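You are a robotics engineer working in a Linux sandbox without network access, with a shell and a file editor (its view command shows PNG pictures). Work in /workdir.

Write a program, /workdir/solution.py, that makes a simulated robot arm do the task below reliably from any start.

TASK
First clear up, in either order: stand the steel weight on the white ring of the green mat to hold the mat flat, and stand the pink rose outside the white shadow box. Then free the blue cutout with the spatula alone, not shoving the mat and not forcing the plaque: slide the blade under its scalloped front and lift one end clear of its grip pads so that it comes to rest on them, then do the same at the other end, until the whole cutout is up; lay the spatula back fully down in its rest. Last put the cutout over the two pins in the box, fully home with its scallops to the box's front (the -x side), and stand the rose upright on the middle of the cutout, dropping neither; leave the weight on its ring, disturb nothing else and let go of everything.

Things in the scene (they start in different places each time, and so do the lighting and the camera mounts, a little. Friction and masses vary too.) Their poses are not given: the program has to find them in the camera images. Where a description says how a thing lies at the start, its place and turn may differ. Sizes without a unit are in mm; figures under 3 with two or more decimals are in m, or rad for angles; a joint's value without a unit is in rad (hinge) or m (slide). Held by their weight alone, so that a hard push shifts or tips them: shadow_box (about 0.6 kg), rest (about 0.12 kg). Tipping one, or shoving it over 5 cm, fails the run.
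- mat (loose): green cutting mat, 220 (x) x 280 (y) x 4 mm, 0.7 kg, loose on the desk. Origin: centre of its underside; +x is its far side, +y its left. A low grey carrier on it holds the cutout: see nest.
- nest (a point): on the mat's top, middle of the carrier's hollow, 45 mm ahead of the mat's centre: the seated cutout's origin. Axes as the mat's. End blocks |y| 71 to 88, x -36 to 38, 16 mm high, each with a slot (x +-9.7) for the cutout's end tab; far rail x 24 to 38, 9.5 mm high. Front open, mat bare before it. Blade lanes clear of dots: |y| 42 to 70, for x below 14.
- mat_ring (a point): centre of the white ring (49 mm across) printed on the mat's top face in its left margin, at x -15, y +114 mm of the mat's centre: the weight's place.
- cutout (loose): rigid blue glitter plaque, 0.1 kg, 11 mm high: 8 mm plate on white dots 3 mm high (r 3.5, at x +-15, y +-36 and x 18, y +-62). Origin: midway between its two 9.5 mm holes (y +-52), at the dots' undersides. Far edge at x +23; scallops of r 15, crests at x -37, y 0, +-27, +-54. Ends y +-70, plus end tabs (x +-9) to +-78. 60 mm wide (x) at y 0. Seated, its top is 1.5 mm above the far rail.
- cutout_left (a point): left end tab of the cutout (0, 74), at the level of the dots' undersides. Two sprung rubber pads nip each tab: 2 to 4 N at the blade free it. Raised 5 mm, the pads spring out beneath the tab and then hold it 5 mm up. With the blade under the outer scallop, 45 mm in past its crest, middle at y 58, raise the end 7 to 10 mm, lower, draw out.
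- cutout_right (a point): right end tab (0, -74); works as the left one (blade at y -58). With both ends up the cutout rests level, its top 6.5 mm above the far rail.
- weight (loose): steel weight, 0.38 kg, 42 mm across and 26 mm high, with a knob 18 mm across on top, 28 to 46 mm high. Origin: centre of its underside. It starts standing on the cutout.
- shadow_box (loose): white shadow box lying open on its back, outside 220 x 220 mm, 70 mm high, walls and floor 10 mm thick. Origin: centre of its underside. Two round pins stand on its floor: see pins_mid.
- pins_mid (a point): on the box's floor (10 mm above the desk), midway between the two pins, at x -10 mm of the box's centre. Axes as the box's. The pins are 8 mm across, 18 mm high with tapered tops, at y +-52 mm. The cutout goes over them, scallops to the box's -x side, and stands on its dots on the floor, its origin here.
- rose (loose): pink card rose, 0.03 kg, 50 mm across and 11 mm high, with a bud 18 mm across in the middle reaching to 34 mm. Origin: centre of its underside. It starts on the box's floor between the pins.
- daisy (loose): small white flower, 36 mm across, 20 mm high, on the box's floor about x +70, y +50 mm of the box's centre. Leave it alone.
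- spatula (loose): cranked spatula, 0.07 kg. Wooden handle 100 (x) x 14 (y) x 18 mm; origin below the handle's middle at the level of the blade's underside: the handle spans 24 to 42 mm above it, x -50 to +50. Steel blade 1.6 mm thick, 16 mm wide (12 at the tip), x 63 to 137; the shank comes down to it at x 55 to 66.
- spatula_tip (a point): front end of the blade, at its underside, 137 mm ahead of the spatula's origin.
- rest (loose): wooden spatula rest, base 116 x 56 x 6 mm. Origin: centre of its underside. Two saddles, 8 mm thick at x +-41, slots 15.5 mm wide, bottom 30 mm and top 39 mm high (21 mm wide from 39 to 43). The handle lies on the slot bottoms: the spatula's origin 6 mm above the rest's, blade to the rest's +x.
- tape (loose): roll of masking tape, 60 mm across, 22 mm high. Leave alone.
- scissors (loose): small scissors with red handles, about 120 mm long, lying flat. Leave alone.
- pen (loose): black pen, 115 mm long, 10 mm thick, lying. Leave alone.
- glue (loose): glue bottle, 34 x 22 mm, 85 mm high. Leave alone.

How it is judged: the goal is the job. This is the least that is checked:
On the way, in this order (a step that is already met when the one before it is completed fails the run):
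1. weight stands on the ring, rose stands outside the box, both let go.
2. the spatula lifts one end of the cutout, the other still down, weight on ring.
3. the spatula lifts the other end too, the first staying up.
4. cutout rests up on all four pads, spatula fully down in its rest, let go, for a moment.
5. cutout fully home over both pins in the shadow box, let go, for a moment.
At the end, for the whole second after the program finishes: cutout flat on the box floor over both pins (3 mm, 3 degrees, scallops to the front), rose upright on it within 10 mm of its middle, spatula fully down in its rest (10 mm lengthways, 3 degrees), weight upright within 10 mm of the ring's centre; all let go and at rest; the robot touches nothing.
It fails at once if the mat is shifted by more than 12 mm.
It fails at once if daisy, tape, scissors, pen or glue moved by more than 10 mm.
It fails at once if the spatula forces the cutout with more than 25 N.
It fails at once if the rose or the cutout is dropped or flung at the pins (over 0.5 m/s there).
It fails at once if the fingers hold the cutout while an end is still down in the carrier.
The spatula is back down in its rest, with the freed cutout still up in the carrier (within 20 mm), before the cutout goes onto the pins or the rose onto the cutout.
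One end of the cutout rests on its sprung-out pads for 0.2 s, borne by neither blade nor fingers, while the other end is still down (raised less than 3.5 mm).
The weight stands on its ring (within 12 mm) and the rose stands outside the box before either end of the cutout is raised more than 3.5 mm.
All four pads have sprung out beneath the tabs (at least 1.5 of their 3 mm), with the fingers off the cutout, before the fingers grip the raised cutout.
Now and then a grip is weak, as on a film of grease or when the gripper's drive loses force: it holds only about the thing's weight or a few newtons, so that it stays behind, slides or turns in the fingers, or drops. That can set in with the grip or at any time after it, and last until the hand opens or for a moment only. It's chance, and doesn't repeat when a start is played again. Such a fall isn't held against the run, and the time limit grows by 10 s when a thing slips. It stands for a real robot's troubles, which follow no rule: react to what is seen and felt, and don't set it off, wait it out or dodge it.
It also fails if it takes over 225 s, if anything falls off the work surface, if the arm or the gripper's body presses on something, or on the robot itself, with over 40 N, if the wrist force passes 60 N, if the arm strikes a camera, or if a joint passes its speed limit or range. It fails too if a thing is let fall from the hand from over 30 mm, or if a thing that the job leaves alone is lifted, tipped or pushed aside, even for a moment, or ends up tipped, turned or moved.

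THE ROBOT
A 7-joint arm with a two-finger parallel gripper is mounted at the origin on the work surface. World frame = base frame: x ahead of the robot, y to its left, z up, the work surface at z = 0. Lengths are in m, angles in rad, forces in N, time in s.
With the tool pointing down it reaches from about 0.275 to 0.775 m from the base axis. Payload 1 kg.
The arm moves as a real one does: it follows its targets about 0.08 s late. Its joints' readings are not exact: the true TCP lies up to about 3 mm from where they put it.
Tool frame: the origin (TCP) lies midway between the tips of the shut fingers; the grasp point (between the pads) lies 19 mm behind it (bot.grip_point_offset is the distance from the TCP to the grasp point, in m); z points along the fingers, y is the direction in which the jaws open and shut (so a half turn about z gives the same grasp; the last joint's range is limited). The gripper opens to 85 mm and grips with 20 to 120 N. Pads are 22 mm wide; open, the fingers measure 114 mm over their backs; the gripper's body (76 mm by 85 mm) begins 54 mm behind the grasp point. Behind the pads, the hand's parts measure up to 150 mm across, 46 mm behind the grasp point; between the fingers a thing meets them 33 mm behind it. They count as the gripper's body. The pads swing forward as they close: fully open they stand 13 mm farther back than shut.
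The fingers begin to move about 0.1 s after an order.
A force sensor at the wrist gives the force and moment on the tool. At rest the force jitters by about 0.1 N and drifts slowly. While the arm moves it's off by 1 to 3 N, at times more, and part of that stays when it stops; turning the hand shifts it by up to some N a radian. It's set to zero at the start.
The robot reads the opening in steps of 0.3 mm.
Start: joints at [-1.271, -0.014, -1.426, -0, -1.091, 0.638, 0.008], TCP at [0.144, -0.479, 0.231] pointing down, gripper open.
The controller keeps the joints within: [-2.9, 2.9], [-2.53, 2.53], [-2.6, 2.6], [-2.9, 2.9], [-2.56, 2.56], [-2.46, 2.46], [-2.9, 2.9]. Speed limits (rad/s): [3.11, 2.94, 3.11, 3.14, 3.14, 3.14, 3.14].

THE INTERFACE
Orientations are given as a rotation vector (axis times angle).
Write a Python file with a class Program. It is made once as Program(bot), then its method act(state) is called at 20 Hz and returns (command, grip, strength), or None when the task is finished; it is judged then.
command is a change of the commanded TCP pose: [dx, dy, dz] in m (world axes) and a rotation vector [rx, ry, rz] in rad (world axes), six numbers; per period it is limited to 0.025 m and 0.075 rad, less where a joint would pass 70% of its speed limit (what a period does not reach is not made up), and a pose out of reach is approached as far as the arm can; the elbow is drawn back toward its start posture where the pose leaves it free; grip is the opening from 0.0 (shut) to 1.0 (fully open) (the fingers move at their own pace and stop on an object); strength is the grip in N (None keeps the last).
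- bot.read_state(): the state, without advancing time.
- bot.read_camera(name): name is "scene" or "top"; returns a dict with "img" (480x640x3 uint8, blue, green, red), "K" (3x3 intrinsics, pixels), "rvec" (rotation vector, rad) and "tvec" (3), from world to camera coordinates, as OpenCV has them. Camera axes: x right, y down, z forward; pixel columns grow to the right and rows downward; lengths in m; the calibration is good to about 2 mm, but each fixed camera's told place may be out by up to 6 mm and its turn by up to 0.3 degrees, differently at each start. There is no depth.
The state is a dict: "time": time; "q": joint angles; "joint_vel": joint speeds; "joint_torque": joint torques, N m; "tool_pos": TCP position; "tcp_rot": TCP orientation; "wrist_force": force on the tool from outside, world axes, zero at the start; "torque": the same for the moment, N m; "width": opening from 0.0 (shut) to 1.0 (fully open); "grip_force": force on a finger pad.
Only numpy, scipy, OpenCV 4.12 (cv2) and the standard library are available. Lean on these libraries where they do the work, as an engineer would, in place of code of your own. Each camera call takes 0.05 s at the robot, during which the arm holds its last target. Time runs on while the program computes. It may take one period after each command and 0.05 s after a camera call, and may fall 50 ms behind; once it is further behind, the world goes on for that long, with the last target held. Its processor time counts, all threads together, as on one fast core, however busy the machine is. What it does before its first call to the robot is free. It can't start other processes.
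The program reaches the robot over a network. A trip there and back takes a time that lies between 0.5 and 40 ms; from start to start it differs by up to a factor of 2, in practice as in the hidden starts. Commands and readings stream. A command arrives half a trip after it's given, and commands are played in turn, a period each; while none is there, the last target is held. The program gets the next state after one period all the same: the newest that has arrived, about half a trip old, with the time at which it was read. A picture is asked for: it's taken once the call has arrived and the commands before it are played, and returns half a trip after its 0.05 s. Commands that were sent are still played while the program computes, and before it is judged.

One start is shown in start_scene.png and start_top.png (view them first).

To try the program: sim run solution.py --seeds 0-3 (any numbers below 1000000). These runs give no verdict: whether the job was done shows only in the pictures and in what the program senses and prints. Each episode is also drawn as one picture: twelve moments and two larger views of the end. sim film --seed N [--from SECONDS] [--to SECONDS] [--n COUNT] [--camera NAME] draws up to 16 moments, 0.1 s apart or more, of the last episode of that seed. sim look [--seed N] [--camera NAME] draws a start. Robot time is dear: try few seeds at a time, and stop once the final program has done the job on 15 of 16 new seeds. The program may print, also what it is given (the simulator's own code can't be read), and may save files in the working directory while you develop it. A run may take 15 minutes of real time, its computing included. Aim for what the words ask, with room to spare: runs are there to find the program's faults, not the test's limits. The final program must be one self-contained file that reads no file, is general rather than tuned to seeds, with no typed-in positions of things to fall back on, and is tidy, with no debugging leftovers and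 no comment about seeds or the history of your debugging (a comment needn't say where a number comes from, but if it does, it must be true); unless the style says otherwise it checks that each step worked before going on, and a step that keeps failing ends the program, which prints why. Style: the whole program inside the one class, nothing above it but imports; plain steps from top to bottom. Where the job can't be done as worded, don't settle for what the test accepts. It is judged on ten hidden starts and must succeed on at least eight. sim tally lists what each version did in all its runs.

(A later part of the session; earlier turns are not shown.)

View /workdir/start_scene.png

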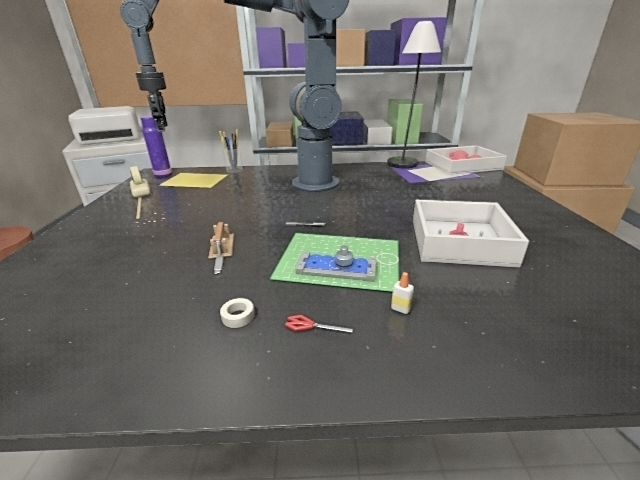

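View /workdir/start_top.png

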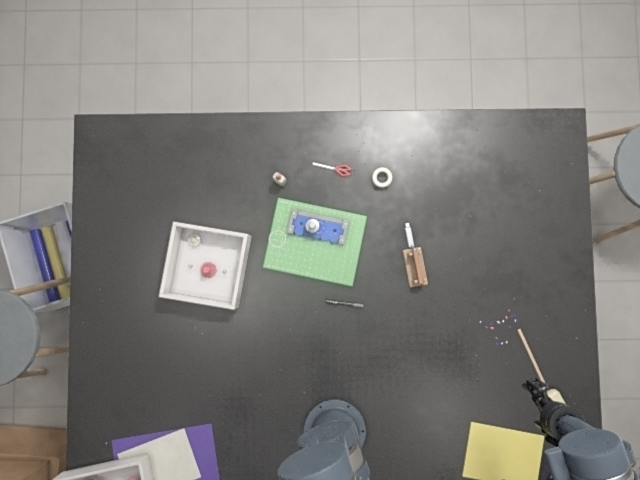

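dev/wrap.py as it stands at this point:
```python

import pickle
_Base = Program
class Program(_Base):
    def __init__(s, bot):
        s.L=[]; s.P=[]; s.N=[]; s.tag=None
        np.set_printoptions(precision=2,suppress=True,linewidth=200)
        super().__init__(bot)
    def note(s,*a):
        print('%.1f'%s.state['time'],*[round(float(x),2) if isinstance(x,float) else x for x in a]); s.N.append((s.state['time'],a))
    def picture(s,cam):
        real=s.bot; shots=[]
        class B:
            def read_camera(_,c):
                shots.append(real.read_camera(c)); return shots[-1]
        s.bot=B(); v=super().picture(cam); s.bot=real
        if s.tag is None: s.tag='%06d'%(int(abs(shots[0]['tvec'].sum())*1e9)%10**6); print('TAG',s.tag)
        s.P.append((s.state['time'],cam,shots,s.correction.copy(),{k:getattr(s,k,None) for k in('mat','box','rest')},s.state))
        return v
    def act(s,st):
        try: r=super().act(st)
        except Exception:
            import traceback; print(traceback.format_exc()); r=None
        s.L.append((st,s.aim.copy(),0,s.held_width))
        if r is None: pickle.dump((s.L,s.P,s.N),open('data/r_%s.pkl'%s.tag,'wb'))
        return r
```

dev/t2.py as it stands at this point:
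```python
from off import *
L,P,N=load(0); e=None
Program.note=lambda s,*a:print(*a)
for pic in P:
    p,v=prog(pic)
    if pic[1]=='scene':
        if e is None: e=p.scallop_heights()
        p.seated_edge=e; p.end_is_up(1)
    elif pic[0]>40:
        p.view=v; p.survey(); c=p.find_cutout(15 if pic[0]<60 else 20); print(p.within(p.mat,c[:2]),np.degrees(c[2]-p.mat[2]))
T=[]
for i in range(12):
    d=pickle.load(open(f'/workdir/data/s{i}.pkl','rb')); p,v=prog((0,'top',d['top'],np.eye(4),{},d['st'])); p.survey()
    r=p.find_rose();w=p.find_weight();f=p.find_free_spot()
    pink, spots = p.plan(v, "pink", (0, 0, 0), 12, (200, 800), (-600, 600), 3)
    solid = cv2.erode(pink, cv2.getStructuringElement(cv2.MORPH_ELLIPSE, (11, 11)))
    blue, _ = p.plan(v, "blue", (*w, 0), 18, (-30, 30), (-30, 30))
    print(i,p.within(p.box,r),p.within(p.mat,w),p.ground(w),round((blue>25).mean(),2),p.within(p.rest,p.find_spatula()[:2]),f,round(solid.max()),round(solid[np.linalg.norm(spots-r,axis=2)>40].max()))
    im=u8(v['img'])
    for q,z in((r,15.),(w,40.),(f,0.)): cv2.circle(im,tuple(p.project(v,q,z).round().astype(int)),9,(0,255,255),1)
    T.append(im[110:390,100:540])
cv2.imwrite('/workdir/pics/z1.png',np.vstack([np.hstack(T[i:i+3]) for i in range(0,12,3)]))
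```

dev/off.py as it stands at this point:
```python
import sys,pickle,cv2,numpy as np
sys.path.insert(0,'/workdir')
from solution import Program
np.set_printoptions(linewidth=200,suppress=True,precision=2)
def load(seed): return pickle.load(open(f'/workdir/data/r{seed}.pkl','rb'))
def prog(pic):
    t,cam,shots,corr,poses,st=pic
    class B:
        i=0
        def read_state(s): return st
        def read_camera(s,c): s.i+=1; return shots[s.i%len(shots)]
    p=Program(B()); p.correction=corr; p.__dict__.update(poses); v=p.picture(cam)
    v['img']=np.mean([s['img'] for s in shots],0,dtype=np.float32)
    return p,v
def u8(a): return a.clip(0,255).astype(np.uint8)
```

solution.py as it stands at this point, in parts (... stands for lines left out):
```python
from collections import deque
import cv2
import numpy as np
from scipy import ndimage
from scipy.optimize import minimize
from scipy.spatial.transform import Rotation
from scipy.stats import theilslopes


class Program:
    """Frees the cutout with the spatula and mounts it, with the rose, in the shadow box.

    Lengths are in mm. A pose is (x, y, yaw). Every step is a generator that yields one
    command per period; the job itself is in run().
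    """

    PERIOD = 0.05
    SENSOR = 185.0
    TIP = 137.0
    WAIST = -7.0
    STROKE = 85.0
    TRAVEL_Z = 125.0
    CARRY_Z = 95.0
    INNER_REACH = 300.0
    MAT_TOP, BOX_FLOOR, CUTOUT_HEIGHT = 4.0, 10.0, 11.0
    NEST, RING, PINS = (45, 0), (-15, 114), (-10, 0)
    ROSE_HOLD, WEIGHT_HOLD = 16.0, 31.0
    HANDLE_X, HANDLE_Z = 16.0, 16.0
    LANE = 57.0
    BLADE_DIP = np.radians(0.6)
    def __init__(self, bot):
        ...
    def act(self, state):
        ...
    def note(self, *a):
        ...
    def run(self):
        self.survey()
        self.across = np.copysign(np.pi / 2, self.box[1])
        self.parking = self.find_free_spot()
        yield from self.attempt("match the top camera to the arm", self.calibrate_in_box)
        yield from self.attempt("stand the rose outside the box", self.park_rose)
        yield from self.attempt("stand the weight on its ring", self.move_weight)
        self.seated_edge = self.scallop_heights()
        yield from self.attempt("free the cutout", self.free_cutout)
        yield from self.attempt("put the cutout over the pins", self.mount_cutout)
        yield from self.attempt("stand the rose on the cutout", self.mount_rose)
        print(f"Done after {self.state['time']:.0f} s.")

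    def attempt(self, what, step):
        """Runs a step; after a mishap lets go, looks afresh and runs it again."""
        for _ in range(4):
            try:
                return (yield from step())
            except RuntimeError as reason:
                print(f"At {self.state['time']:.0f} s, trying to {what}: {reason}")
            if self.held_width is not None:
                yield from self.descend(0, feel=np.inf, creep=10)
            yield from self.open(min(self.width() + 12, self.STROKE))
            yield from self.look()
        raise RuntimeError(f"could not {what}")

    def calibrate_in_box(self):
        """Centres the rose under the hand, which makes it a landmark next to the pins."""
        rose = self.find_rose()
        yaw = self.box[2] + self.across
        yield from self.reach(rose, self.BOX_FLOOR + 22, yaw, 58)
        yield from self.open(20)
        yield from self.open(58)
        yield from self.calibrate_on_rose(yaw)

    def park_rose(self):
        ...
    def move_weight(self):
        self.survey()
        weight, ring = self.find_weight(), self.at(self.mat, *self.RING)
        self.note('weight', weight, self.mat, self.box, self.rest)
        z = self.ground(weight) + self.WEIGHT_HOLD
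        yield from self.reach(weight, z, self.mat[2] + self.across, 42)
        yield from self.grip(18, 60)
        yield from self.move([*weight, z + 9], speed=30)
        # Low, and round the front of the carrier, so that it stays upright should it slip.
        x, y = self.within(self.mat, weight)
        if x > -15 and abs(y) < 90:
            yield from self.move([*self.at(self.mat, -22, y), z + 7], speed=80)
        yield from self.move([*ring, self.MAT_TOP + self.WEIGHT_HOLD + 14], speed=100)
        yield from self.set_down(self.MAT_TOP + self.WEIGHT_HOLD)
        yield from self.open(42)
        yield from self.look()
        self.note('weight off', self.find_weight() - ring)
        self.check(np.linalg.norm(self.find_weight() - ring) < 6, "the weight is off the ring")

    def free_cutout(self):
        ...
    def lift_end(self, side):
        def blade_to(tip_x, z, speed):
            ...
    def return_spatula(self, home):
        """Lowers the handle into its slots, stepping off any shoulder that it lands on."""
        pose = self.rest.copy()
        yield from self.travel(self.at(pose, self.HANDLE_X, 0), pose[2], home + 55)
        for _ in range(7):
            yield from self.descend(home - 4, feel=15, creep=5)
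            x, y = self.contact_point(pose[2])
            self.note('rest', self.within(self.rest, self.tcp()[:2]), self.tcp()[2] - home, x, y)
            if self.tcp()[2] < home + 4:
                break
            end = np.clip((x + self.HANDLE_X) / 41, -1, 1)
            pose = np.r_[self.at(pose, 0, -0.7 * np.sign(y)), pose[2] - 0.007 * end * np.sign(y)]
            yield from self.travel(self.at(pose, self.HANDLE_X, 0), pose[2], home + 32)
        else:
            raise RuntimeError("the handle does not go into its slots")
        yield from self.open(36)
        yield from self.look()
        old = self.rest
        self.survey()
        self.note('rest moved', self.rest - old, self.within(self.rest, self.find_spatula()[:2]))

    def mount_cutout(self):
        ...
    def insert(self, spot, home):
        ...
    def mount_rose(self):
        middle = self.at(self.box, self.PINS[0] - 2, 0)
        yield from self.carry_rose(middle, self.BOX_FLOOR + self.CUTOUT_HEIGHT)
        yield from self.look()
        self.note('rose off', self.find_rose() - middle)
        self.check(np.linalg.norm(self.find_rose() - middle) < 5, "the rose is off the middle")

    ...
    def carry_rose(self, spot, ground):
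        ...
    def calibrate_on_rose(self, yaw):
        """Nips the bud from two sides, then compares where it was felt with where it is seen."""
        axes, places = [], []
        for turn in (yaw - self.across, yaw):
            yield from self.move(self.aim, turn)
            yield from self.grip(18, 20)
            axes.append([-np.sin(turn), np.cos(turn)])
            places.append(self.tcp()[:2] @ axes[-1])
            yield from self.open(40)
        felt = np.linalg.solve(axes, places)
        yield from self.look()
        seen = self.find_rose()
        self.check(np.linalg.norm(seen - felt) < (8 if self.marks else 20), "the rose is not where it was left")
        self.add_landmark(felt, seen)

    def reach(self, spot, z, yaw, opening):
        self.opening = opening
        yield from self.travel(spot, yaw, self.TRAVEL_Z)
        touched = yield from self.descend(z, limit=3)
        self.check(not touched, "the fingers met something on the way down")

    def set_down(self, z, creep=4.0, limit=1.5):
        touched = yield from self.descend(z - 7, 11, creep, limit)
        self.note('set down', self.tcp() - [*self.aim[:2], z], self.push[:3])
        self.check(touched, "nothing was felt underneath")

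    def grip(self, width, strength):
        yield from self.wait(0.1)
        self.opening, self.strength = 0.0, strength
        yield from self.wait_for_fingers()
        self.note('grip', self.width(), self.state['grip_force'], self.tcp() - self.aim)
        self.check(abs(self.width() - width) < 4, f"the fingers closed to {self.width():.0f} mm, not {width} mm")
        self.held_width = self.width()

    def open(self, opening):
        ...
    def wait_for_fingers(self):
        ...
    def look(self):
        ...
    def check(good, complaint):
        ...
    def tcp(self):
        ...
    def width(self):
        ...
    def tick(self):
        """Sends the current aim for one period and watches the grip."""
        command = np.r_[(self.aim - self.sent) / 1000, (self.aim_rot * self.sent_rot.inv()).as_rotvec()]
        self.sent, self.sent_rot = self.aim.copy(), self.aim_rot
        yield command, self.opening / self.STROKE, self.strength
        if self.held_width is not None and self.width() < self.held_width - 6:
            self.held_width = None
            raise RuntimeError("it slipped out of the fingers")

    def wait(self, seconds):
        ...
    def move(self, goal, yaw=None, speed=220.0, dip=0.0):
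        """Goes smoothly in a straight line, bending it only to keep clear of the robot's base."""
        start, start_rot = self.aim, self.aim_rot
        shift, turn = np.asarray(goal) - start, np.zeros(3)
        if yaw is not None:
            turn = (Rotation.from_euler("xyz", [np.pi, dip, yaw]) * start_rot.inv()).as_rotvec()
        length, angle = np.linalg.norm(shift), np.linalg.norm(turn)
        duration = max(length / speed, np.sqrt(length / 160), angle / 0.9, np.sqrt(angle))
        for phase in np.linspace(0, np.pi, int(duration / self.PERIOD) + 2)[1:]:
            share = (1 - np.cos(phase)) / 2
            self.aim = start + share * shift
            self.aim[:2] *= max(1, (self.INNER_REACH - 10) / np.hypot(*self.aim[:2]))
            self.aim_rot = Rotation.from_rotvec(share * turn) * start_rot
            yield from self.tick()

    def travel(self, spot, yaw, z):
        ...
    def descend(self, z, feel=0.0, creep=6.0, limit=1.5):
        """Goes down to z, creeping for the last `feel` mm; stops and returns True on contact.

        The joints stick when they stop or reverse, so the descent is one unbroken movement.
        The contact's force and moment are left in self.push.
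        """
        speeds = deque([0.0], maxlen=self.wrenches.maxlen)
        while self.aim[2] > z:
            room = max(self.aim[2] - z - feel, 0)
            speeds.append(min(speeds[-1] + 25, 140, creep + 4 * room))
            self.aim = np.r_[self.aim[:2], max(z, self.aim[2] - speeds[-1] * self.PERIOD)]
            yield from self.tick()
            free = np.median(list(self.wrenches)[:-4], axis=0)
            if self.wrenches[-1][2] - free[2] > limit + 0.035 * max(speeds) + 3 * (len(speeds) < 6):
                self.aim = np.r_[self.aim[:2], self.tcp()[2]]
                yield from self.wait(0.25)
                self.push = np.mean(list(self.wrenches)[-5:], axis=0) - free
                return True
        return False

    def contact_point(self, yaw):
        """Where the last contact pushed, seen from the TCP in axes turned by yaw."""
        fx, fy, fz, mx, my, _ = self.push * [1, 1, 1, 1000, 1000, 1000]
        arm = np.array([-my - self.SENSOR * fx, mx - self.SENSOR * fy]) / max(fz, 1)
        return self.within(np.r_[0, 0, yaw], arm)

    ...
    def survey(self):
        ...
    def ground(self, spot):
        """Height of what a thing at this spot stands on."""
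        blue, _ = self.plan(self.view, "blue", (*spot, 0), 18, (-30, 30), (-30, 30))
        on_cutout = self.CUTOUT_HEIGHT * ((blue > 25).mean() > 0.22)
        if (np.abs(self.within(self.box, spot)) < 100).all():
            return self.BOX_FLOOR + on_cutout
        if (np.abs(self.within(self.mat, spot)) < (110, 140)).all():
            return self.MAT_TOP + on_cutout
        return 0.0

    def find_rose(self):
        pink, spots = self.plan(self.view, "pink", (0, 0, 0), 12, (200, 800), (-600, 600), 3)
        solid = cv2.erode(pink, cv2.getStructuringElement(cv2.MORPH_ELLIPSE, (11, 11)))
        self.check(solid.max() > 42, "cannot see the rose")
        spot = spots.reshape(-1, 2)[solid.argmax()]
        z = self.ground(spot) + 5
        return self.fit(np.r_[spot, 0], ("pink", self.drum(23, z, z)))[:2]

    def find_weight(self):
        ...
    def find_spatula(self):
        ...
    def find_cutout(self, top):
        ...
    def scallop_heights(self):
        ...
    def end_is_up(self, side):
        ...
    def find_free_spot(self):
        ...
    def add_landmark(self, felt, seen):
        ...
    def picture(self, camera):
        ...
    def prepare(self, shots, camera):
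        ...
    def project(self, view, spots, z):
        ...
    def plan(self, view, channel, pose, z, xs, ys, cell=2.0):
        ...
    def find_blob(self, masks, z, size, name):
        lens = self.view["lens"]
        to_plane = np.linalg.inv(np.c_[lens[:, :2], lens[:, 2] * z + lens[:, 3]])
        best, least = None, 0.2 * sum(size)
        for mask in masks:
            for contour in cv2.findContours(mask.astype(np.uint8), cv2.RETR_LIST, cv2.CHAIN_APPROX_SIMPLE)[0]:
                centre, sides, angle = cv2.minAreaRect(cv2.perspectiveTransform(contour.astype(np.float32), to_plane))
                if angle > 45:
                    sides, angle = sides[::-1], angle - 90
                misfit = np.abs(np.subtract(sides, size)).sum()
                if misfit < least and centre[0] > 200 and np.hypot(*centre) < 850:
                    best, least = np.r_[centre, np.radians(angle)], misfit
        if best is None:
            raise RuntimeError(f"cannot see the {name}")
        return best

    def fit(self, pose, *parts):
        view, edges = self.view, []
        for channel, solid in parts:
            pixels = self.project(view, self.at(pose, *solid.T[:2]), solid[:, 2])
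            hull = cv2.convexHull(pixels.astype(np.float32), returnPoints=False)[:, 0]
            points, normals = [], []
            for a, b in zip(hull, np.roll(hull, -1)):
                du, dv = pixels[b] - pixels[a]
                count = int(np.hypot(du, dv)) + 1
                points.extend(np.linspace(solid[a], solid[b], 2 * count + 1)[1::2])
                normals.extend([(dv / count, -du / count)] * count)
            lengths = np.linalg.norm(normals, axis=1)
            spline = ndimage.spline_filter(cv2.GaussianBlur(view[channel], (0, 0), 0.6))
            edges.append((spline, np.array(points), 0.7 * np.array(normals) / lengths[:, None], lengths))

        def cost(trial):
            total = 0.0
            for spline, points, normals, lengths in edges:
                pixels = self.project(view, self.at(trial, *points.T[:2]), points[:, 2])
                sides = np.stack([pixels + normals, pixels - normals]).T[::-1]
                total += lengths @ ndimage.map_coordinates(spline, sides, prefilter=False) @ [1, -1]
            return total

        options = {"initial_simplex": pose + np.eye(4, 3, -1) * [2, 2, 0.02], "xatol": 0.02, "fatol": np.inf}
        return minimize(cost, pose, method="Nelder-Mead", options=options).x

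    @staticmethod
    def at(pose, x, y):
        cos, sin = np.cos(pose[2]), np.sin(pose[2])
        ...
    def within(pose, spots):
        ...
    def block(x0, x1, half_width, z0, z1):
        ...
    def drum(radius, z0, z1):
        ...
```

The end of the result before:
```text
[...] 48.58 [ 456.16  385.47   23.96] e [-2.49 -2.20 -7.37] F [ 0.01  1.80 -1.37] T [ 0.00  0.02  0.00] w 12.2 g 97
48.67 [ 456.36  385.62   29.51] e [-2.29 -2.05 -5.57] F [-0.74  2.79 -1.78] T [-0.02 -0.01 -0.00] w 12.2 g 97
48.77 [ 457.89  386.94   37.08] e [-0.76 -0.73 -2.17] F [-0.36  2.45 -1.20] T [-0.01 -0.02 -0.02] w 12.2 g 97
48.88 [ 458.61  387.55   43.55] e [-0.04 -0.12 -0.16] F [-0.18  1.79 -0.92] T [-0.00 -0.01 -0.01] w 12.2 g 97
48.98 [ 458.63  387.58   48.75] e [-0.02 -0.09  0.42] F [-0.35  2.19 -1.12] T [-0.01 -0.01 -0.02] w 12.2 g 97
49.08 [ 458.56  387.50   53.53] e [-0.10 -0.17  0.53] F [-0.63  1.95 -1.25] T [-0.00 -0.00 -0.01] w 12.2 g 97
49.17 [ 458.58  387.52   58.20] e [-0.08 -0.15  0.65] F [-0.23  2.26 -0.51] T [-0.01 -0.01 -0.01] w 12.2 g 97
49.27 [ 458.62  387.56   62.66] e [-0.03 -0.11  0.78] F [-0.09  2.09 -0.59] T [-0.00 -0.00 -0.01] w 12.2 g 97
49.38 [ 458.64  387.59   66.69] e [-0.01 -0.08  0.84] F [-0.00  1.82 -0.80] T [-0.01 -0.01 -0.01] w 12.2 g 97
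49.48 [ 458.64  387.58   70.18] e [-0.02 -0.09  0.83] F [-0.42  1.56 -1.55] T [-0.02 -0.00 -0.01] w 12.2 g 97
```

```bash
cd /workdir; cat > solution.py <<'E'
from collections import deque

import cv2
import numpy as np
from scipy import ndimage
from scipy.optimize import minimize
from scipy.spatial.transform import Rotation


class Program:
    """Frees the cutout with the spatula and mounts it, with the rose, in the shadow box.

    Places come from the top camera, heights from touch. Lengths are in mm and a pose is
    (x, y, yaw). Each step is a generator that yields one command per period and raises
    RuntimeError if it did not work. The job itself is in run().
    """

    # The robot
    PERIOD = 0.05
    STROKE = 85.0
    START_OFFSET = (0.15, -0.22, 0.6)  # the first reading of the TCP less its first target
    SENSOR_HEIGHT = 185.0              # force sensor above the TCP
    INNER_REACH = 300.0
    TRAVEL_Z = 125.0                   # TCP of the empty hand
    CARRY_Z = 95.0                     # underside of a thing carried over the box or the glue

    # The things
    MAT_TOP, BOX_FLOOR, REST_TOP, CUTOUT_HEIGHT = 4.0, 10.0, 6.0, 11.0
    NEST_X, PINS_X, RING = 45.0, -10.0, (-15.0, 114.0)
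    WAIST_X = -7.0                     # midway between the cutout's far edge and its crests
    TIP_X = 137.0

    # How they are handled
    ROSE_HOLD, WEIGHT_HOLD = 16.0, 31.0  # TCP above the thing's underside
    CUTOUT_HOLD = 0.6                    # likewise; 60 mm apart, the fingertips stand 5 mm higher
    HANDLE_X, HANDLE_Z = 16.0, 16.0      # TCP in the spatula's frame, at its point of balance
    LANE_Y = 57.0
    BLADE_DIP = np.radians(0.6)

    def __init__(self, bot):
        self.bot = bot
        self.state = bot.read_state()
        self.aim = self.tcp() - self.START_OFFSET
        self.aim_rot = Rotation.from_rotvec(self.state["tcp_rot"])
        self.sent, self.sent_rot = self.aim.copy(), self.aim_rot
        self.opening, self.strength = self.STROKE, 20.0
        self.held_width = None
        self.wrenches = deque(maxlen=14)
        self.push = np.zeros(6)
        self.landmarks = []
        self.correction = np.eye(4)
        self.ends_down = [1, -1]
        self.steps = self.run()

    def act(self, state):
        self.state = state
        self.wrenches.append(np.r_[state["wrist_force"], state["torque"]])
        try:
            return next(self.steps, None)
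        except RuntimeError as reason:
            print(f"Stopped at {state['time']:.0f} s: {reason}.")
            return None

    def note(self, *a):
        pass

    # ------------------------------------------------------------------ the job

    def run(self):
        self.take_picture()
        self.survey()
        self.across = np.copysign(np.pi / 2, self.box[1])  # the quarter turn the wrist has room for
        self.parking = self.find_free_spot()
        self.other_reds = self.find_other_reds()
        yield from self.attempt("match the camera to the arm", self.calibrate_in_box)
        yield from self.attempt("stand the rose outside the box", self.park_rose)
        yield from self.attempt("stand the weight on its ring", self.move_weight)
        yield from self.attempt("free the cutout", self.free_cutout)
        yield from self.attempt("put the cutout over the pins", self.mount_cutout)
        yield from self.attempt("stand the rose on the cutout", self.mount_rose)
        print(f"Done after {self.state['time']:.0f} s.")

    def attempt(self, what, step):
        """Runs a step. After a mishap it puts down what it holds, looks afresh and tries again."""
        for _ in range(4):
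            try:
                return (yield from step())
            except RuntimeError as reason:
                print(f"At {self.state['time']:.0f} s, trying to {what}: {reason}.")
            yield from self.wait(0.5)
            if self.held_width is not None:
                self.held_width = None
                yield from self.descend(0, feel=np.inf, creep=10)
            yield from self.open(min(self.width() + 12, self.STROKE))
            yield from self.look()
        raise RuntimeError(f"could not {what}")

    def calibrate_in_box(self):
        """Centres the rose under the hand, which makes it a landmark next to the pins."""
        yaw = self.box[2] + self.across
        yield from self.reach(self.find_rose(), self.BOX_FLOOR + 22, yaw, 58)
        yield from self.open(20)
        yield from self.open(58)
        yield from self.calibrate_on_rose(yaw)

    def park_rose(self):
        yield from self.carry_rose(self.parking, 0)
        yield from self.calibrate_on_rose(self.box[2] + self.across)

    def move_weight(self):
        weight, ring = self.find_weight(), self.at(self.mat, *self.RING)
        self.note('weight', weight, self.mat, self.box, self.rest)
        z = self.ground(weight) + self.WEIGHT_HOLD
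        yield from self.reach(weight, z, self.mat[2] + self.across, 42)
        yield from self.pick_up(18, 60, rise=9)
        # Low, and round the front of the carrier, so that it stays upright should it slip.
        x, y = self.within(self.mat, weight)
        if x > -15 and abs(y) < 90:
            yield from self.move([*self.at(self.mat, -22, y), z + 7], speed=80)
        yield from self.move([*ring, self.MAT_TOP + self.WEIGHT_HOLD + 14], speed=100)
        yield from self.touch_down(self.MAT_TOP + self.WEIGHT_HOLD)
        yield from self.open(42)
        yield from self.look()
        self.note('weight off', self.find_weight() - ring)
        self.check(np.linalg.norm(self.find_weight() - ring) < 7, "the weight is off the ring")

    def free_cutout(self):
        spot = self.at(self.rest, self.find_blade_tip(self.REST_TOP) - self.TIP_X + self.HANDLE_X, 0)
        self.note('spatula', self.within(self.rest, spot))
        yield from self.reach(spot, self.REST_TOP + self.HANDLE_Z, self.rest[2], 36)
        home = self.tcp()[2]
        yield from self.pick_up(14, 40, rise=7, speed=4)
        self.strength = 100
        yield from self.move(self.aim + [0, 0, 48], speed=40)
        try:
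            while self.ends_down:
                yield from self.lift_end(self.ends_down[0])
                self.ends_down.pop(0)
        except RuntimeError:
            if self.held_width is not None:
                yield from self.return_spatula(home)
            raise
        yield from self.return_spatula(home)
        old = self.rest
        yield from self.look()
        self.note('rest moved', self.rest - old, self.find_blade_tip(self.REST_TOP) - self.TIP_X)
        self.check(abs(self.find_blade_tip(self.REST_TOP) - self.TIP_X) < 7, "the spatula lies badly in its rest")

    def lift_end(self, side):
        def blade_to(tip_x, z, speed, limit=np.inf):
            spot = self.at(self.mat, self.NEST_X + tip_x - self.TIP_X + self.HANDLE_X, side * self.LANE_Y)
            return self.move([*spot, z], self.mat[2], speed, self.BLADE_DIP, limit)

        flat = self.MAT_TOP + self.HANDLE_Z
        yield from blade_to(-72, self.aim[2], 200)
        level = yield from self.touch_down(flat, limit=0.9)
        self.check(abs(level - flat) < 5, "the spatula has moved in the fingers")
        yield from blade_to(-72, level + 2, 10)
        yield from blade_to(-50, level + 1, 25)
        yield from blade_to(7, level + 1, 20, limit=3)
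        self.note('in')
        yield from blade_to(7, level + 10, 5)
        bearing = yield from self.weigh()
        yield from blade_to(7, level + 4, 6)
        load = bearing - (yield from self.weigh())
        self.note('load', load)
        yield from blade_to(-72, level + 4, 40)
        yield from blade_to(-72, level + 8, 20)
        after = yield from self.touch_down(level, limit=0.9)
        yield from blade_to(-72, after + 18, 30)
        self.check(abs(after - level) < 1.5, "the spatula has moved in the fingers")
        self.check(load > 0.25, "the end's weight did not pass from the blade to the pads")

    def return_spatula(self, home):
        """Lowers the handle into its slots, stepping off any shoulder that it lands on."""
        pose = self.rest
        yield from self.travel(self.at(pose, self.HANDLE_X, 0), pose[2], home + 55)
        for _ in range(7):
            touched = yield from self.descend(home - 5, feel=16, creep=5)
            x, y = self.contact_point(pose[2])
            self.note('rest', self.within(self.rest, self.tcp()[:2]), self.tcp()[2] - home, x, y)
            if not touched or self.tcp()[2] < home + 4:
                return (yield from self.open(36))
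            saddle = np.clip((x + self.HANDLE_X) / 41, -1, 1)
            pose = np.r_[self.at(pose, 0, -0.7 * np.sign(y)), pose[2] - 0.007 * saddle * np.sign(y)]
            yield from self.move([*self.aim[:2], home + 30], speed=18)
            yield from self.move([*self.at(pose, self.HANDLE_X, 0), home + 30], pose[2])
        raise RuntimeError("the handle does not go into its slots")

    def mount_cutout(self):
        cutout = self.find_cutout(20)
        self.note('cutout', self.within(self.mat, cutout[:2]), np.degrees(cutout[2] - self.mat[2]))
        in_carrier = self.lies_at(cutout, self.mat, self.NEST_X)
        self.opening = 4
        yield from self.travel(cutout[:2], cutout[2] + self.across, self.TRAVEL_Z)
        top = yield from (self.touch_down(20, creep=3) if in_carrier else self.touch_down(13, 30, creep=7))
        if not in_carrier:
            cutout = self.find_cutout(top)
        yield from self.move([*self.aim[:2], top + 18], speed=20)
        yield from self.move([*self.at(cutout, self.WAIST_X, 0), top + 18])
        yield from self.open(70)
        # The fingertips swing down as they close, ending just above the carrier's far rail.
        touched = yield from self.descend(top - self.CUTOUT_HEIGHT + self.CUTOUT_HOLD, feel=3)
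        self.check(not touched, "the fingers met something on the way down")
        hold_y = self.within(cutout, self.tcp()[:2])[1]
        yield from self.pick_up(59, 50, rise=12, speed=6)
        spot = self.at(self.box, self.PINS_X + self.WAIST_X, hold_y)
        yield from self.travel(spot, self.box[2] + self.across, self.CARRY_Z)
        yield from self.lower_over_pins(spot)
        yield from self.open(74)
        old = self.box
        yield from self.look()
        cutout = self.find_cutout(self.BOX_FLOOR + self.CUTOUT_HEIGHT)
        self.note('mounted', self.within(self.box, cutout[:2]), np.degrees(cutout[2] - self.box[2]), 'box moved', self.box - old)
        self.check(self.lies_at(cutout, self.box, self.PINS_X), "the cutout is not over the pins")

    def lower_over_pins(self, spot):
        """Tries the spot itself, then places round it; failing that, lays the cutout on the mat."""
        home = self.BOX_FLOOR + self.CUTOUT_HOLD
        for offset in ((0, 0), (0, 2.5), (0, -2.5), (2.5, 0), (-2.5, 0)):
            yield from self.travel(spot + offset, None, home + 36)
            yield from self.descend(home - 6, feel=25, creep=5, limit=4)
            self.note('pins', self.tcp() - [*spot, home], self.push)
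            if self.tcp()[2] < home + 5:
                return
            if self.tcp()[2] > home + 20:
                break
        yield from self.travel(self.at(self.mat, -55, -10), self.mat[2] + self.across, self.CARRY_Z + 20)
        yield from self.touch_down(self.MAT_TOP + self.CUTOUT_HOLD, 15, creep=8)
        yield from self.open(74)
        raise RuntimeError("the holes did not find the pins")

    def mount_rose(self):
        middle = self.at(self.box, self.PINS_X - 2, 0)
        yield from self.carry_rose(middle, self.BOX_FLOOR + self.CUTOUT_HEIGHT)
        yield from self.look()
        self.note('rose off', self.find_rose() - middle)
        self.check(np.linalg.norm(self.find_rose() - middle) < 5, "the rose is off the middle")

    # ------------------------------------------------------------------ handling

    def carry_rose(self, spot, ground):
        rose, yaw = self.find_rose(), self.box[2] + self.across
        yield from self.reach(rose, self.ground(rose) + self.ROSE_HOLD, yaw, 40)
        yield from self.pick_up(18, 25, rise=8)
        yield from self.travel(spot, yaw, self.CARRY_Z + self.ROSE_HOLD)
        yield from self.touch_down(ground + self.ROSE_HOLD)
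        yield from self.open(40)

    def calibrate_on_rose(self, yaw):
        """Nips the bud from two sides, then compares where it was felt with where it is seen."""
        axes, places = [], []
        for turn in (yaw - self.across, yaw):
            yield from self.move(self.aim, turn)
            yield from self.grip(18, 20)
            axes.append([-np.sin(turn), np.cos(turn)])
            places.append(self.tcp()[:2] @ axes[-1])
            yield from self.open(40)
        felt = np.linalg.solve(axes, places)
        yield from self.look()
        seen = self.find_rose()
        self.check(np.linalg.norm(seen - felt) < (10 if self.landmarks else 22), "the rose is not where it was left")
        self.add_landmark(felt, seen)
        self.survey()

    def reach(self, spot, z, yaw, opening):
        self.check(self.INNER_REACH < np.hypot(*spot) < 790, "it is out of reach")
        self.opening = opening
        yield from self.travel(spot, yaw, self.TRAVEL_Z)
        touched = yield from self.descend(z, limit=3)
        self.check(not touched, "the fingers met something on the way down")

    def pick_up(self, width, strength, rise, speed=10.0):
        yield from self.grip(width, strength)
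        yield from self.move(self.aim + [0, 0, rise], speed=speed)
        self.check(self.state["grip_force"] > strength / 2, "the grip is weak")

    def touch_down(self, z, early=4.5, creep=4.0, limit=1.5):
        """Goes down to a contact expected with the TCP at z; returns where it came."""
        touched = yield from self.descend(z - 7, early + 7, creep, limit)
        self.note('touch', self.tcp() - [*self.aim[:2], z], self.push[:3])
        self.check(touched, "nothing was felt underneath")
        return self.tcp()[2]

    def grip(self, width, strength):
        yield from self.wait(0.1)
        self.opening, self.strength = 0.0, strength
        yield from self.wait_for_fingers()
        self.note('grip', self.width(), self.state['grip_force'], self.tcp() - self.aim)
        self.check(abs(self.width() - width) < 4, f"the fingers closed to {self.width():.0f} mm, not {width} mm")
        self.held_width = self.width()

    def open(self, opening):
        self.opening, self.held_width = opening, None
        yield from self.wait_for_fingers()

    def wait_for_fingers(self):
        widths = []
        while len(widths) < 7 or (np.ptp(widths[-4:]) > 0.4 and len(widths) < 50):
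            yield from self.tick()
            widths.append(self.width())

    def look(self):
        """Draws the arm back out of the camera's way and finds the mat, box and rest anew."""
        yield from self.move([*self.aim[:2], self.TRAVEL_Z], speed=90)
        yield from self.move([self.INNER_REACH, 0, self.TRAVEL_Z])
        self.take_picture()
        self.survey()

    @staticmethod
    def check(good, complaint):
        if not good:
            raise RuntimeError(complaint)

    # ------------------------------------------------------------------ motion and touch

    def tcp(self):
        return 1000 * self.state["tool_pos"]

    def width(self):
        return self.STROKE * self.state["width"]

    def wrench(self, periods):
        return np.mean(list(self.wrenches)[-periods:], axis=0)

    def tick(self):
        """Sends the current aim for one period and watches the grip."""
        command = np.r_[(self.aim - self.sent) / 1000, (self.aim_rot * self.sent_rot.inv()).as_rotvec()]
        self.sent, self.sent_rot = self.aim.copy(), self.aim_rot
        yield command, self.opening / self.STROKE, self.strength
        if self.held_width is not None and self.width() < self.held_width - 6:
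            self.held_width = None
            raise RuntimeError("it slipped out of the fingers")

    def wait(self, seconds):
        for _ in range(round(seconds / self.PERIOD)):
            yield from self.tick()

    def weigh(self):
        yield from self.wait(0.7)
        return -self.wrench(10)[2]

    def move(self, goal, yaw=None, speed=210.0, dip=0.0, limit=np.inf):
        """Goes smoothly in a straight line, bending it only to keep clear of the robot's base."""
        start, start_rot, free = self.aim, self.aim_rot, self.wrench(6)
        shift, turn = np.asarray(goal) - start, np.zeros(3)
        if yaw is not None:
            turn = (Rotation.from_euler("xyz", [np.pi, dip, yaw]) * start_rot.inv()).as_rotvec()
        length, angle = np.linalg.norm(shift), np.linalg.norm(turn)
        duration = max(length / speed, np.sqrt(length / 140), angle / 0.76, np.sqrt(angle))
        for phase in np.linspace(0, 1, int(duration / self.PERIOD) + 2)[1:]:
            share = phase ** 3 * (10 - 15 * phase + 6 * phase ** 2)
            self.aim = start + share * shift
            self.aim[:2] *= max(1, (self.INNER_REACH - 10) / np.hypot(*self.aim[:2]))
            self.aim_rot = Rotation.from_rotvec(share * turn) * start_rot
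            yield from self.tick()
            if np.linalg.norm((self.wrench(2) - free)[:2]) > limit:
                yield from self.move(start, speed=speed)
                raise RuntimeError("the way is blocked")

    def travel(self, spot, yaw, z):
        if self.aim[2] < z:
            yield from self.move([*self.aim[:2], z])
        yield from self.move([*spot, self.aim[2]], yaw)

    def descend(self, z, feel=0.0, creep=6.0, limit=1.5):
        """Goes down to z, creeping for the last `feel` mm; stops and returns True on contact.

        The joints stick when they stop or reverse, so the descent is one unbroken movement.
        The contact's force and moment are left in self.push.
        """
        speeds = deque([0.0], maxlen=self.wrenches.maxlen)
        while self.aim[2] > z:
            room = max(self.aim[2] - z - feel, 0)
            speeds.append(min(speeds[-1] + 25, 140, creep + 4 * room))
            self.aim = np.r_[self.aim[:2], max(z, self.aim[2] - speeds[-1] * self.PERIOD)]
            yield from self.tick()
            free = np.median(list(self.wrenches)[:-4], axis=0)
            sensor_error = 0.035 * max(speeds) + 3 * (len(speeds) < 6)
            if self.wrenches[-1][2] - free[2] > limit + sensor_error:
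                self.aim = np.r_[self.aim[:2], self.tcp()[2]]
                yield from self.wait(0.25)
                self.push = self.wrench(5) - free
                if self.push[2] > limit / 2:
                    return True
                speeds.append(0.0)
        yield from self.wait(0.15)
        return False

    def contact_point(self, yaw):
        """Where the last contact pushed, seen from the TCP in axes turned by yaw."""
        fx, fy, fz, mx, my, _ = self.push * [1, 1, 1, 1000, 1000, 1000]
        lever = np.array([-my - self.SENSOR_HEIGHT * fx, mx - self.SENSOR_HEIGHT * fy]) / max(fz, 1)
        return self.within(np.r_[0, 0, yaw], lever)

    # ------------------------------------------------------------------ finding things

    def survey(self):
        mat = self.find_blob([self.view["green"] > 15], self.MAT_TOP, (220, 280), "mat")
        self.mat = self.fit(mat, ("green", self.block(110, 140, 0, 4)))
        box = self.find_blob([self.view["light"] > level for level in range(110, 250, 15)], 70, (220, 220), "box")
        box = self.fit(box, ("light", self.block(110, 110, 0, 70)))
        # The rim's outer and inner edges, which appear slightly larger than they are.
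        self.box = self.fit(box, ("light", self.block(111, 111, 70, 70)), ("dark", self.block(100.5, 100.5, 70, 70)))
        rest = self.find_blob([self.view["wood"] > 25], self.REST_TOP, (116, 56), "rest")
        self.rest = self.fit(rest, ("wood", self.block(58, 28, 0, 6)))

    def ground(self, spot):
        """Height of what a thing at this spot stands on."""
        blue, _ = self.plan("blue", (*spot, 0), 18, (-30, 30), (-30, 30))
        on_cutout = self.CUTOUT_HEIGHT * ((blue > 22).mean() > 0.2)
        if self.inside(self.box, spot, 100, 100):
            return self.BOX_FLOOR + on_cutout
        if self.inside(self.mat, spot, 110, 140):
            return self.MAT_TOP + on_cutout
        return 0.0

    def find_free_spot(self):
        """A bare piece of desk near the mat, on the side away from the box."""
        light, spots = self.plan("light", (0, 0, 0), 0, (200, 820), (-600, 600), 4)
        busy = np.abs(light - cv2.medianBlur(light.clip(0, 255).astype(np.uint8), 15)) > 14
        labels, _ = ndimage.label(busy, np.ones((3, 3)))
        busy &= (np.bincount(labels.ravel())[labels] > 8) & ~self.inside(self.mat, spots, 122, 152)
        busy |= self.inside(self.mat, spots, 80, 110) | self.inside(self.box, spots, 120, 120)
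        room = 4 * ndimage.distance_transform_edt(~busy)
        wish = self.at(self.mat, 0, -np.sign(self.box[1]) * 200)
        score = 20 * np.minimum(room, 85) - np.linalg.norm(spots - wish, axis=-1)
        score[(spots[..., 0] < 380) | (np.linalg.norm(spots, axis=-1) > 720)] = -np.inf
        return spots.reshape(-1, 2)[score.argmax()]

    def red_patches(self):
        """How red the desk is, counting only patches some 30 mm across."""
        pink, spots = self.plan("pink", (0, 0, 0), 12, (200, 820), (-600, 600), 3)
        return cv2.erode(pink, cv2.getStructuringElement(cv2.MORPH_ELLIPSE, (11, 11))), spots

    def find_other_reds(self):
        """Whatever is red outside the box at the start is not the rose."""
        red, spots = self.red_patches()
        return ndimage.binary_dilation((red > 36) & ~self.inside(self.box, spots, 100, 100), iterations=5)

    def find_rose(self):
        red, spots = self.red_patches()
        red[self.other_reds] = 0
        self.check(red.max() > 42, "cannot see the rose")
        spot = spots.reshape(-1, 2)[red.argmax()]
        petals = self.ground(spot) + 5
        return self.fit(np.r_[spot, 0], ("pink", self.drum(23, petals, petals)))[:2]

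    def find_weight(self):
        grey, spots = self.plan("grey", self.mat, 35, (-110, 110), (-140, 140))
        disc = cv2.getStructuringElement(cv2.MORPH_ELLIPSE, (19, 19)).astype(np.float32)
        spot = spots[10:-10, 10:-10].reshape(-1, 2)[cv2.filter2D(grey, -1, disc)[10:-10, 10:-10].argmax()]
        z = self.ground(spot)
        return self.fit(np.r_[spot, 0], ("grey", self.drum(21, z + 20, z + 26)))[:2]

    def find_blade_tip(self, z):
        """How far ahead of the rest's centre the blade, at height z, ends."""
        light, _ = self.plan("light", self.rest, z, (115, 160), (-4, 4), 0.5)
        slope = ndimage.gaussian_filter1d(light.mean(axis=1), 3, order=1)
        return 114.5 + 0.5 * np.abs(slope).argmax()

    def find_cutout(self, top):
        blob = self.find_blob([self.view["blue"] > 20], top, (60, 152), "cutout")
        corners = ((23, 70), (9, 76), (-9, 76), (-30, 66), (-35.5, 57))
        outline = np.array([(x, side * y, top) for x, y in corners for side in (1, -1)])
        return self.fit(np.r_[self.at(blob, -self.WAIST_X, 0), blob[2]], ("blue", outline))

    def lies_at(self, cutout, holder, x):
        return np.linalg.norm(cutout[:2] - self.at(holder, x, 0)) < 3.5 and abs(cutout[2] - holder[2]) < 0.04

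    # ------------------------------------------------------------------ the camera

    def take_picture(self):
        shots = [self.bot.read_camera("top") for _ in range(3)]
        self.camera = shots[0]["K"] @ np.c_[cv2.Rodrigues(shots[0]["rvec"])[0], 1000 * shots[0]["tvec"]]
        image = np.mean([shot["img"] for shot in shots], axis=0, dtype=np.float32)
        blue, green, red = cv2.split(image)
        light = cv2.cvtColor(image, cv2.COLOR_BGR2GRAY)
        self.view = {"light": light, "dark": -light, "grey": -np.ptp([blue, green, red], axis=0),
                     "green": green - (red + blue) / 2, "blue": blue - np.maximum(green, red),
                     "pink": red - green, "wood": red - blue}

    def add_landmark(self, felt, seen):
        """Refits the shift, turn and scale that take the arm's coordinates to the camera's."""
        told = (self.correction @ [*seen, 0, 1])[:2]
        self.landmarks.append((complex(*felt), complex(*(told - felt))))
        places, errors = np.transpose(self.landmarks)
        levers = places - places.mean()
        gain = np.vdot(levers, errors) / (np.vdot(levers, levers) + 80 ** 2)
        shift = errors.mean() - gain * places.mean()
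        self.correction[:2] = [[1 + gain.real, -gain.imag, 0, shift.real],
                               [gain.imag, 1 + gain.real, 0, shift.imag]]
        self.note('cal', felt, told - felt, np.round(gain, 4))

    def project(self, spots, z):
        lens = self.camera @ self.correction
        rays = spots @ lens[:, :2].T + np.multiply.outer(z, lens[:, 2]) + lens[:, 3]
        return rays[..., :2] / rays[..., 2:]

    def plan(self, channel, pose, z, xs, ys, cell=2.0):
        """A channel resampled on a level grid in a pose's frame, and the grid's world places."""
        grid = np.meshgrid(*(np.arange(a, b + cell / 2, cell) for a, b in (xs, ys)), indexing="ij")
        spots = self.at(pose, *grid)
        pixels = self.project(spots, z).astype(np.float32)
        return cv2.remap(self.view[channel], pixels, None, cv2.INTER_CUBIC), spots

    def find_blob(self, masks, z, size, name):
        """Rough pose of the patch in front of the robot whose size is nearest to the one given."""
        lens = self.camera @ self.correction
        to_plane = np.linalg.inv(np.c_[lens[:, :2], lens[:, 2] * z + lens[:, 3]])
        best, least = None, 0.2 * sum(size)
        for mask in masks:
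            for contour in cv2.findContours(mask.astype(np.uint8), cv2.RETR_LIST, cv2.CHAIN_APPROX_SIMPLE)[0]:
                centre, sides, angle = cv2.minAreaRect(cv2.perspectiveTransform(contour.astype(np.float32), to_plane))
                for (a, b), yaw in ((sides, np.radians(angle)), (sides[::-1], np.radians(angle - 90))):
                    misfit = abs(a - size[0]) + abs(b - size[1]) + abs(yaw)
                    if misfit < least and centre[0] > 200 and np.hypot(*centre) < 850:
                        best, least = np.r_[centre, yaw], misfit
        self.check(best is not None, f"cannot see the {name}")
        return best

    def fit(self, pose, *parts):
        """Refines a pose so that each (channel, convex solid) stands out most along its outline."""
        edges = []
        for channel, solid in parts:
            pixels = self.project(self.at(pose, *solid.T[:2]), solid[:, 2])
            hull = cv2.convexHull(pixels.astype(np.float32), returnPoints=False)[:, 0]
            points, normals = [], []
            for a, b in zip(hull, np.roll(hull, -1)):
                du, dv = pixels[b] - pixels[a]
                count = int(np.hypot(du, dv)) + 1
                points.extend(np.linspace(solid[a], solid[b], 2 * count + 1)[1::2])
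                normals.extend([(dv / count, -du / count)] * count)
            lengths = np.linalg.norm(normals, axis=1)
            spline = ndimage.spline_filter(cv2.GaussianBlur(self.view[channel], (0, 0), 0.6))
            edges.append((spline, np.array(points), 0.7 * np.array(normals) / lengths[:, None], lengths))

        def cost(trial):
            total = 0.0
            for spline, points, normals, lengths in edges:
                pixels = self.project(self.at(trial, *points.T[:2]), points[:, 2])
                sides = np.stack([pixels + normals, pixels - normals]).T[::-1]
                total += lengths @ ndimage.map_coordinates(spline, sides, prefilter=False) @ [1, -1]
            return total

        options = {"initial_simplex": pose + np.eye(4, 3, -1) * [2, 2, 0.02], "xatol": 0.02, "fatol": np.inf}
        return minimize(cost, pose, method="Nelder-Mead", options=options).x

    # ------------------------------------------------------------------ geometry

    @staticmethod
    def at(pose, x, y):
        """From a pose's frame to the world."""
        cos, sin = np.cos(pose[2]), np.sin(pose[2])
        return np.stack([pose[0] + cos * x - sin * y, pose[1] + sin * x + cos * y], axis=-1)

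    @staticmethod
    def within(pose, spots):
        """From the world to a pose's frame."""
        cos, sin = np.cos(pose[2]), np.sin(pose[2])
        return (spots - pose[:2]) @ np.array([[cos, -sin], [sin, cos]])

    def inside(self, pose, spots, half_x, half_y):
        return (np.abs(self.within(pose, spots)) < (half_x, half_y)).all(axis=-1)

    @staticmethod
    def block(half_x, half_y, z0, z1):
        return np.array([(x, y, z) for x in (-half_x, half_x) for y in (-half_y, half_y) for z in (z0, z1)], float)

    @staticmethod
    def drum(radius, z0, z1):
        angles = np.linspace(0, 2 * np.pi, 48, endpoint=False)
        return np.array([(radius * np.cos(a), radius * np.sin(a), z) for a in angles for z in (z0, z1)])
E
cat > dev/wrap.py <<'E'

import pickle
_Base = Program
class Program(_Base):
    def __init__(s, bot):
        s.L=[]; s.P=[]; s.N=[]; s.tag=None; s.wk=False
        np.set_printoptions(precision=2,suppress=True,linewidth=200)
        super().__init__(bot)
    def note(s,*a):
        if a[0] not in('grip','in'): print('%.1f'%s.state['time'],*[round(float(x),2) if isinstance(x,float) else x for x in a])
        s.N.append((s.state['time'],a))
    def keep(s,cam,shots):
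        one=dict(shots[0]); one['img']=np.mean([x['img'] for x in shots],0).round().astype(np.uint8)
        s.P.append((s.state['time'],cam,[one],s.correction.copy(),{k:getattr(s,k,None) for k in('mat','box','rest','other_reds')},s.state))
    def snap(s):
        for c in('top','scene'): s.keep(c,[s.bot.read_camera(c)])
    def take_picture(s):
        real=s.bot; shots=[]
        class B:
            def read_camera(_,c):
                shots.append(real.read_camera(c)); return shots[-1]
        s.bot=B(); super().take_picture(); s.bot=real
        if s.tag is None: s.tag='%06d'%(int(abs(shots[0]['tvec'].sum())*1e9)%10**6); print('TAG',s.tag)
        s.keep('top',shots)
    def act(s,st):
        try: r=super().act(st)
        except Exception:
            import traceback; print(traceback.format_exc()); r=None
        wk=s.held_width is not None and st['grip_force']<10
        if wk!=s.wk: s.note('WEAK' if wk else 'weak over',st['grip_force'],s.width()); s.wk=wk
        s.L.append((st,s.aim.copy(),0,s.held_width))
        if r is None: pickle.dump((s.L,s.P,s.N),open('data/r_%s.pkl'%s.tag,'wb'))
        return r
E
sed -i "s/v=p.picture(cam)/p.take_picture(); v=p.view/" dev/off.py
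cat > dev/t2.py <<'E'
from off import *
T=[]
for i in range(12):
    d=pickle.load(open(f'/workdir/data/s{i}.pkl','rb')); p,v=prog((0,'top',d['top'],np.eye(4),{},d['st'])); p.survey(); p.other_reds=p.find_other_reds()
    r=p.find_rose();w=p.find_weight();f=p.find_free_spot()
    print(i,p.within(p.box,r),p.within(p.mat,w),p.ground(w),p.find_blade_tip(6)-137,f,p.within(p.mat,p.find_cutout(15)[:2]))
    im=u8(v['img'])
    for q,z in((r,15.),(w,40.),(f,0.)): cv2.circle(im,tuple(p.project(q,z).round().astype(int)),9,(0,255,255),1)
    T.append(im[110:390,100:540])
cv2.imwrite('/workdir/pics/z1.png',np.vstack([np.hstack(T[i:i+3]) for i in range(0,12,3)]))
E
python3 dev/t2.py
```

View /workdir/pics/z1.png

```text
0 [-13.49   4.37] [44.09 18.46] 15.0 1.5 [604.  96.] [45.56 -0.06]
1 [-13.     0.31] [ 43.89 -22.16] 15.0 3.0 [672. -72.] [45.33  0.04]
2 [-9.85  8.78] [41.05  6.78] 15.0 -3.5 [632. 220.] [44.88  0.19]
3 [-6.44 -4.1 ] [ 45.  -16.7] 15.0 1.5 [ 516. -280.] [45.15 -0.37]
4 [-6.85  2.74] [47.6   1.64] 15.0 -1.0 [552. -88.] [45.63  0.21]
5 [-11.67   8.05] [39.66 21.11] 15.0 -4.0 [576. 424.] [45.54  0.27]
6 [-13.03  -5.78] [ 45.27 -15.41] 15.0 1.5 [472. 128.] [45.48 -0.12]
7 [-12.73   2.1 ] [44.98 -1.39] 15.0 0.0 [ 408. -248.] [44.82  0.08]
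8 [-13.12  -3.13] [40.76 -0.76] 15.0 1.0 [ 476. -148.] [45.79 -0.23]
9 [-8.01 10.66] [40.49 -3.57] 15.0 -2.5 [584. 240.] [45.81 -0.18]
10 [-7.54 -4.08] [42.83 19.51] 15.0 1.0 [ 664. -196.] [45.3   0.15]
11 [-12.68   0.62] [46.4   6.01] 15.0 -1.0 [ 496. -236.] [45.46  0.08]
```

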